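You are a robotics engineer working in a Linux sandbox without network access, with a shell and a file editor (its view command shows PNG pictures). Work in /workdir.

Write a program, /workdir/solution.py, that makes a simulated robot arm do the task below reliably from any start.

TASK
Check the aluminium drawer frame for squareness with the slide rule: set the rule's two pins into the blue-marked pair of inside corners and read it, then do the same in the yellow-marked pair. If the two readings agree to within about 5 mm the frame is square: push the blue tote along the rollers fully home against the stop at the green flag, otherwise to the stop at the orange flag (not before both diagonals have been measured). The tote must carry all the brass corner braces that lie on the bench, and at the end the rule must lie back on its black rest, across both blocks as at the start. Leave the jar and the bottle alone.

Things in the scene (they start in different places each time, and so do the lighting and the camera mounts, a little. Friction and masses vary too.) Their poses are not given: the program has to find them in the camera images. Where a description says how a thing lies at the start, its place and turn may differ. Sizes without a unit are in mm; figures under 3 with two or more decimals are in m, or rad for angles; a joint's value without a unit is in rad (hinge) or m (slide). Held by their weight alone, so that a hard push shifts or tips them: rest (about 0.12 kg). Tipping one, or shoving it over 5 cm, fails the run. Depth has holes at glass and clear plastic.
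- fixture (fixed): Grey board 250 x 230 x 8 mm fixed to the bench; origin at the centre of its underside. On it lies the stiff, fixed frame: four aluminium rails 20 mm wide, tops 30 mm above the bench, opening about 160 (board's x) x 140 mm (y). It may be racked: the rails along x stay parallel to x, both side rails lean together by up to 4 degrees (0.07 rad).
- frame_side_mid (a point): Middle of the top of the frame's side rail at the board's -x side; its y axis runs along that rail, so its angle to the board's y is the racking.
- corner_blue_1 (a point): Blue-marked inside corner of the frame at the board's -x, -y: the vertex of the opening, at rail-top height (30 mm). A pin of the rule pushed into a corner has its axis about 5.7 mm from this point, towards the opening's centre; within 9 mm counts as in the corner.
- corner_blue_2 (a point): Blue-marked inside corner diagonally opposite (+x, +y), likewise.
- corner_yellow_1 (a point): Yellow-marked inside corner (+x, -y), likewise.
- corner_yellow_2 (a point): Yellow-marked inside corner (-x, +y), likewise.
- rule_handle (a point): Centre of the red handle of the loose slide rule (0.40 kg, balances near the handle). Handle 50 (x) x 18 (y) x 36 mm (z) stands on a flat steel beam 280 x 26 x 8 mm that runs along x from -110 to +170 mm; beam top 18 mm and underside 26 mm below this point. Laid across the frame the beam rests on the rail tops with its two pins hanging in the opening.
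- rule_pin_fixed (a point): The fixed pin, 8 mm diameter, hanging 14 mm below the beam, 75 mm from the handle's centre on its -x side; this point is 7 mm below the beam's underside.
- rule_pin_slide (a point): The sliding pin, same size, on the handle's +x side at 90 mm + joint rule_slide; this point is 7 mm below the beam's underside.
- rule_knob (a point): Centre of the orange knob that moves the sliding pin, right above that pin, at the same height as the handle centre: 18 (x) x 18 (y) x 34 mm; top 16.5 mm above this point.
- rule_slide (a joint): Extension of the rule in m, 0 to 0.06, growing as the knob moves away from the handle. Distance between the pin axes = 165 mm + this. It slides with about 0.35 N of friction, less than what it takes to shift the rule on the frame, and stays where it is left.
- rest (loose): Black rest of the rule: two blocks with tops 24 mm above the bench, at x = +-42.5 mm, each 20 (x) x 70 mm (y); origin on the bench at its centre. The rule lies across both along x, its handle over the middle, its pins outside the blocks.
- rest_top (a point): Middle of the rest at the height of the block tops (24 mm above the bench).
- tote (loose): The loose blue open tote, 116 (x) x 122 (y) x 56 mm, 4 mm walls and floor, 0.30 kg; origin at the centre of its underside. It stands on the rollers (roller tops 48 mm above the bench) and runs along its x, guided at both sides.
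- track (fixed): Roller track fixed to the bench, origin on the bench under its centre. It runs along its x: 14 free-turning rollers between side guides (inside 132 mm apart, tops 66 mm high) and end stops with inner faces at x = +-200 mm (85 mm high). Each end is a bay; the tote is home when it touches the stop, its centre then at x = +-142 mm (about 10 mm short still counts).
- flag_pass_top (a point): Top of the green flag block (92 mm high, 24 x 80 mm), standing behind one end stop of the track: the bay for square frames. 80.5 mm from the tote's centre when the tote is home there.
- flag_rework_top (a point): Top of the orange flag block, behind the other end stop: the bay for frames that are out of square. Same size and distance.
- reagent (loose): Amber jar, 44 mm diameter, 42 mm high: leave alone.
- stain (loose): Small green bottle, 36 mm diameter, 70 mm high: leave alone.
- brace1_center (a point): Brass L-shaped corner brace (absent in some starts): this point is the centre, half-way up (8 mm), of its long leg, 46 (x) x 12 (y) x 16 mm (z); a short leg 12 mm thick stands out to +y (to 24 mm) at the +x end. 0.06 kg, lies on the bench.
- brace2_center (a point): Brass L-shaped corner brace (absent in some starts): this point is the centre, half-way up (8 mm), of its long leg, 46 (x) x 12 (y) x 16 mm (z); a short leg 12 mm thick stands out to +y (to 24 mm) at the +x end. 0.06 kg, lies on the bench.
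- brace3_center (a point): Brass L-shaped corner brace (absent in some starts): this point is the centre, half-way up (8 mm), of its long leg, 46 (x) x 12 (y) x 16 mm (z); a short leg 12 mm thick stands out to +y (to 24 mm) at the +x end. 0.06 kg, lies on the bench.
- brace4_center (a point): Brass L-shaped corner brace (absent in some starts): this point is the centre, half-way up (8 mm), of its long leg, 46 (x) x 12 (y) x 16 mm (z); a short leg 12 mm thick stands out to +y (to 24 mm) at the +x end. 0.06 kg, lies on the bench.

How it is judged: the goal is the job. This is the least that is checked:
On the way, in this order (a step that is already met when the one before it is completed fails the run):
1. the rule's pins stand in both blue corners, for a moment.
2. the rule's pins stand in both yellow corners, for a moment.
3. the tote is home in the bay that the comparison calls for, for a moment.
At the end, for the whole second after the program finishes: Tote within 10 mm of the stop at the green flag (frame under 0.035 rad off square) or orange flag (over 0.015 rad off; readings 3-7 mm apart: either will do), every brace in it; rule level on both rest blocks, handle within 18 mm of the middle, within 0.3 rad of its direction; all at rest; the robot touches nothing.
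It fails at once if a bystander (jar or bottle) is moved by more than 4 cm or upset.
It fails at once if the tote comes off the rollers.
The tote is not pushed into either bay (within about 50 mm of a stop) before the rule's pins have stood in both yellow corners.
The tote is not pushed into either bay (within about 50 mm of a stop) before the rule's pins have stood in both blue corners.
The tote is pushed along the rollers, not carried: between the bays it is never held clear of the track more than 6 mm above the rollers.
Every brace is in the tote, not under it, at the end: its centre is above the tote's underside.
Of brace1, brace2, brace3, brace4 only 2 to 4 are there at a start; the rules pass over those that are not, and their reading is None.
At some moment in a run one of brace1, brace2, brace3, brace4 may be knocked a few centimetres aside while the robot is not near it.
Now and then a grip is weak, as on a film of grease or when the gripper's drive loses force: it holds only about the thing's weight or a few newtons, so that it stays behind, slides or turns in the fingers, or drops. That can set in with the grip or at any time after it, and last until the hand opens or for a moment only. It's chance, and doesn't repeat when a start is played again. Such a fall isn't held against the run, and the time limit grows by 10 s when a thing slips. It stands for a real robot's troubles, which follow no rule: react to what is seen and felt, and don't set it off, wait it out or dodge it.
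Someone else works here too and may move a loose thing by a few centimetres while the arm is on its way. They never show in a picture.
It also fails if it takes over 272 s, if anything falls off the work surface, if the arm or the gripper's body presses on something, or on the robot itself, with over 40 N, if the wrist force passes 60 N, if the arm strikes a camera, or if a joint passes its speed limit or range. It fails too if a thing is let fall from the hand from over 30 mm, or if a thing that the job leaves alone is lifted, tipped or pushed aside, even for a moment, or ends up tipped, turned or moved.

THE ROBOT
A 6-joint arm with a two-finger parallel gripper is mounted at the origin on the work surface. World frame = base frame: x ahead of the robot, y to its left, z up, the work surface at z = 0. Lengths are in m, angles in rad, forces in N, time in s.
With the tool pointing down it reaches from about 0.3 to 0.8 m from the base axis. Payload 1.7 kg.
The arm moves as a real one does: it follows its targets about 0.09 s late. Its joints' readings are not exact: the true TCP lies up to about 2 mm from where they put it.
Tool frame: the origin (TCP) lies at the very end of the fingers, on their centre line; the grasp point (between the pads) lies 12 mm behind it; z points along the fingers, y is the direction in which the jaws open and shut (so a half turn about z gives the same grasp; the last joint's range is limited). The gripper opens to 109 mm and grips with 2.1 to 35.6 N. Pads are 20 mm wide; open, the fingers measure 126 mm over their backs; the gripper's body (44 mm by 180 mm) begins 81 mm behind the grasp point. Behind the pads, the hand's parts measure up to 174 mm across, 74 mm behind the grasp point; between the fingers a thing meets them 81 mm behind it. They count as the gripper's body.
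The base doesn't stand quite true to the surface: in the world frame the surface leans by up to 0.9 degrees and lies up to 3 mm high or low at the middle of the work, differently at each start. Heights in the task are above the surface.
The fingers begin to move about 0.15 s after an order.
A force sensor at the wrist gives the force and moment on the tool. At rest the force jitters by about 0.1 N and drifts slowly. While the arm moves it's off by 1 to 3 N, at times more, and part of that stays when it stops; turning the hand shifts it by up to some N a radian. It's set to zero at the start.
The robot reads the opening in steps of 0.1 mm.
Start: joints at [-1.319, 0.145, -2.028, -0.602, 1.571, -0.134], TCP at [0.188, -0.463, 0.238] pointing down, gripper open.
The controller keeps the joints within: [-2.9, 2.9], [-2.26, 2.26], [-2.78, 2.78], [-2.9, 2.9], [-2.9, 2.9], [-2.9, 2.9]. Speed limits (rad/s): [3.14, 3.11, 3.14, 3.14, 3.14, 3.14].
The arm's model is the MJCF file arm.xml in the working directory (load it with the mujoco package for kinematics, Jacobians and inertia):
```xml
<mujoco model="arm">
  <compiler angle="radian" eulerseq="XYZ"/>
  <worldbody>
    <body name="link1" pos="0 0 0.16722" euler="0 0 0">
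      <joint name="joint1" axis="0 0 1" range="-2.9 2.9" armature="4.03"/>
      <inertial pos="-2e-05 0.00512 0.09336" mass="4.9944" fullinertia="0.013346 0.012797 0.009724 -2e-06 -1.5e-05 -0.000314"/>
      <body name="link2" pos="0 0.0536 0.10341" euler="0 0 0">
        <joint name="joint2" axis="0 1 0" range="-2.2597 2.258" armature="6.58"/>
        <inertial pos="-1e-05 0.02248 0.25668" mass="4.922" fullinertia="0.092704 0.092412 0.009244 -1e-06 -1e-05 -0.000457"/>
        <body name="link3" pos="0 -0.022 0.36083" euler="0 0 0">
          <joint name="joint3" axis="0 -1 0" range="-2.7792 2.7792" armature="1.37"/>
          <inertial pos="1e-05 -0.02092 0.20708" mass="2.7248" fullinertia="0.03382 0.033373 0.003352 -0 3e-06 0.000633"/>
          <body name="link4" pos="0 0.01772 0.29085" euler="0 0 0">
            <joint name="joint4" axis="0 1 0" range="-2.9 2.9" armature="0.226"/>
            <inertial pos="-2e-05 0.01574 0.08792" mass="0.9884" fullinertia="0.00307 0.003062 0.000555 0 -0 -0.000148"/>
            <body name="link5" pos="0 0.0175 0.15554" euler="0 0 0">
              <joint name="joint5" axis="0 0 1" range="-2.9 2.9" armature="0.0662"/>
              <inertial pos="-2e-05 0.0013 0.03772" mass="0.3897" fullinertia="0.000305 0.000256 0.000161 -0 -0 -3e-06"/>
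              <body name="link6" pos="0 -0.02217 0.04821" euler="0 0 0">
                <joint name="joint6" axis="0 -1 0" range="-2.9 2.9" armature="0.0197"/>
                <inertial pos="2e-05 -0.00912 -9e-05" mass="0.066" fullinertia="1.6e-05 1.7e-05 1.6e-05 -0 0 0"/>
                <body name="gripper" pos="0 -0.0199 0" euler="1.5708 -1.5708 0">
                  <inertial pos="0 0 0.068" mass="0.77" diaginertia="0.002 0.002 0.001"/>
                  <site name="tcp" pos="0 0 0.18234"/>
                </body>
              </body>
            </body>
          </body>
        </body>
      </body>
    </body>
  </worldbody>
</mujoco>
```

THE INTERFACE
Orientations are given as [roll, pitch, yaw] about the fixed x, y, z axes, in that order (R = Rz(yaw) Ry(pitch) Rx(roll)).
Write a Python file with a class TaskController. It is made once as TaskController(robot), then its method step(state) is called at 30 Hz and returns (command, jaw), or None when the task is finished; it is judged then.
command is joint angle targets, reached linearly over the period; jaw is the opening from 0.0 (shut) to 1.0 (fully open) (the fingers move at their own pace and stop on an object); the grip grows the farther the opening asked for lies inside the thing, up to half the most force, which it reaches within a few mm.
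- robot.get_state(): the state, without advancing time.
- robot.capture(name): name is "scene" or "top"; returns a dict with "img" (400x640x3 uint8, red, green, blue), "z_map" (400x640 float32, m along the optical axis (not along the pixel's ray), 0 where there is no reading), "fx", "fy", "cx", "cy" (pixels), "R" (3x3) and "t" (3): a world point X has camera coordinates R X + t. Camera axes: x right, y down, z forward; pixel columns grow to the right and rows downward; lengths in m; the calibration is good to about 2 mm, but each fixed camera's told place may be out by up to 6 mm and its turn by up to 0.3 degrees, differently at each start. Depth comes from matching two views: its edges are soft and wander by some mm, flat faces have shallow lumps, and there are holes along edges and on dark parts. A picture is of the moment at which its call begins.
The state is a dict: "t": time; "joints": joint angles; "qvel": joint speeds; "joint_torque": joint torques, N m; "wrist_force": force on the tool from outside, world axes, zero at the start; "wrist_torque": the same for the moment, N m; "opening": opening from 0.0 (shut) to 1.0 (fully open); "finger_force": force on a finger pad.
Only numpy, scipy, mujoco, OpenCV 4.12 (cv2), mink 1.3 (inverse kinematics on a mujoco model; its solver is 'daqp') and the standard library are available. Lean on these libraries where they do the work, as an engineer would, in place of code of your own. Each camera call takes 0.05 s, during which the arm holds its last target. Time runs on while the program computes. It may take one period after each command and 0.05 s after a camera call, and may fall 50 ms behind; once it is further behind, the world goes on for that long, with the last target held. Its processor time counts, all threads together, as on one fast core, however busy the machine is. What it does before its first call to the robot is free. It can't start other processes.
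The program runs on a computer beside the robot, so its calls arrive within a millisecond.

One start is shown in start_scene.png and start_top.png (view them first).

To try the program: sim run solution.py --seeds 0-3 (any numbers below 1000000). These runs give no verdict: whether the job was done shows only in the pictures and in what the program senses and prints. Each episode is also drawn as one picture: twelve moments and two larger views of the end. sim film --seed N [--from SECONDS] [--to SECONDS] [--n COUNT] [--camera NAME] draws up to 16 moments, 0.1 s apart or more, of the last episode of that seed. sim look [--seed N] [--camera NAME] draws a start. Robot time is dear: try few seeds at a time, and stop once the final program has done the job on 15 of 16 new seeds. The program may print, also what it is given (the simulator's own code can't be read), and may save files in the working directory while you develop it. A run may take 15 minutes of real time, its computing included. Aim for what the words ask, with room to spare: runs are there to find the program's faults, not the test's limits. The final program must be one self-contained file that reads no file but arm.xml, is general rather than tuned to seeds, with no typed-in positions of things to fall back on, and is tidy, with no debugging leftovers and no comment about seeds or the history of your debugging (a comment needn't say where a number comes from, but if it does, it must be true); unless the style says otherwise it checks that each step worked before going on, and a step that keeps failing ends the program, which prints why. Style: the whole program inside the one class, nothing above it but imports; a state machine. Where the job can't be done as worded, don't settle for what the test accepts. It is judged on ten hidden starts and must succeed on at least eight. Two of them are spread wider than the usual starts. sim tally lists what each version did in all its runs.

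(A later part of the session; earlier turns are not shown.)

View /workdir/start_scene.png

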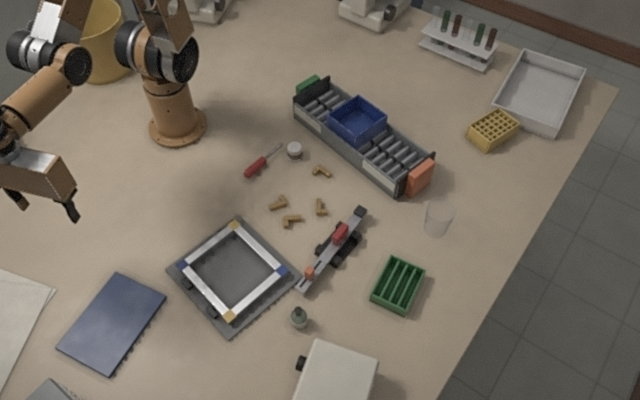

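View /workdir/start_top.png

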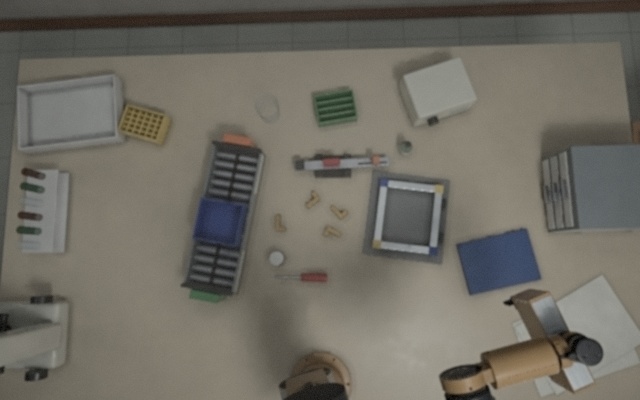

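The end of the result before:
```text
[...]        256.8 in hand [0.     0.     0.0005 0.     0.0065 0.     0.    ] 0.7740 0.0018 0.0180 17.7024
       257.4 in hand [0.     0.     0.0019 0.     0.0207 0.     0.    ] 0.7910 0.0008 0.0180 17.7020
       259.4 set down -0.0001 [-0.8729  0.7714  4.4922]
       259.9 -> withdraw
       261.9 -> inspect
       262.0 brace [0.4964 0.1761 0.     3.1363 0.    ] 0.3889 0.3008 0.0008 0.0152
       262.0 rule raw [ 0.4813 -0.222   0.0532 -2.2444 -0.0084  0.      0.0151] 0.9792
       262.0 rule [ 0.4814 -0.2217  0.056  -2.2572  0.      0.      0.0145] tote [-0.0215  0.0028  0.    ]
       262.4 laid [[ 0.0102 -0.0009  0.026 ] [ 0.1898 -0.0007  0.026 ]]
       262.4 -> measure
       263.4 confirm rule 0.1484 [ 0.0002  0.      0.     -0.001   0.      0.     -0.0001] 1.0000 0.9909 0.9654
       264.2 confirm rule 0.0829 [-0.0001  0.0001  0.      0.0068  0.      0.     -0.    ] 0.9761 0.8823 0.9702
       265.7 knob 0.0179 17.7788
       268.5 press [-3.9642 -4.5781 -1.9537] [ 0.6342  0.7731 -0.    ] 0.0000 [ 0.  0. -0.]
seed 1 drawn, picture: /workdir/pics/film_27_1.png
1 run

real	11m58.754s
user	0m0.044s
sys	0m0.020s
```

View /workdir/pics/film_27_1.png

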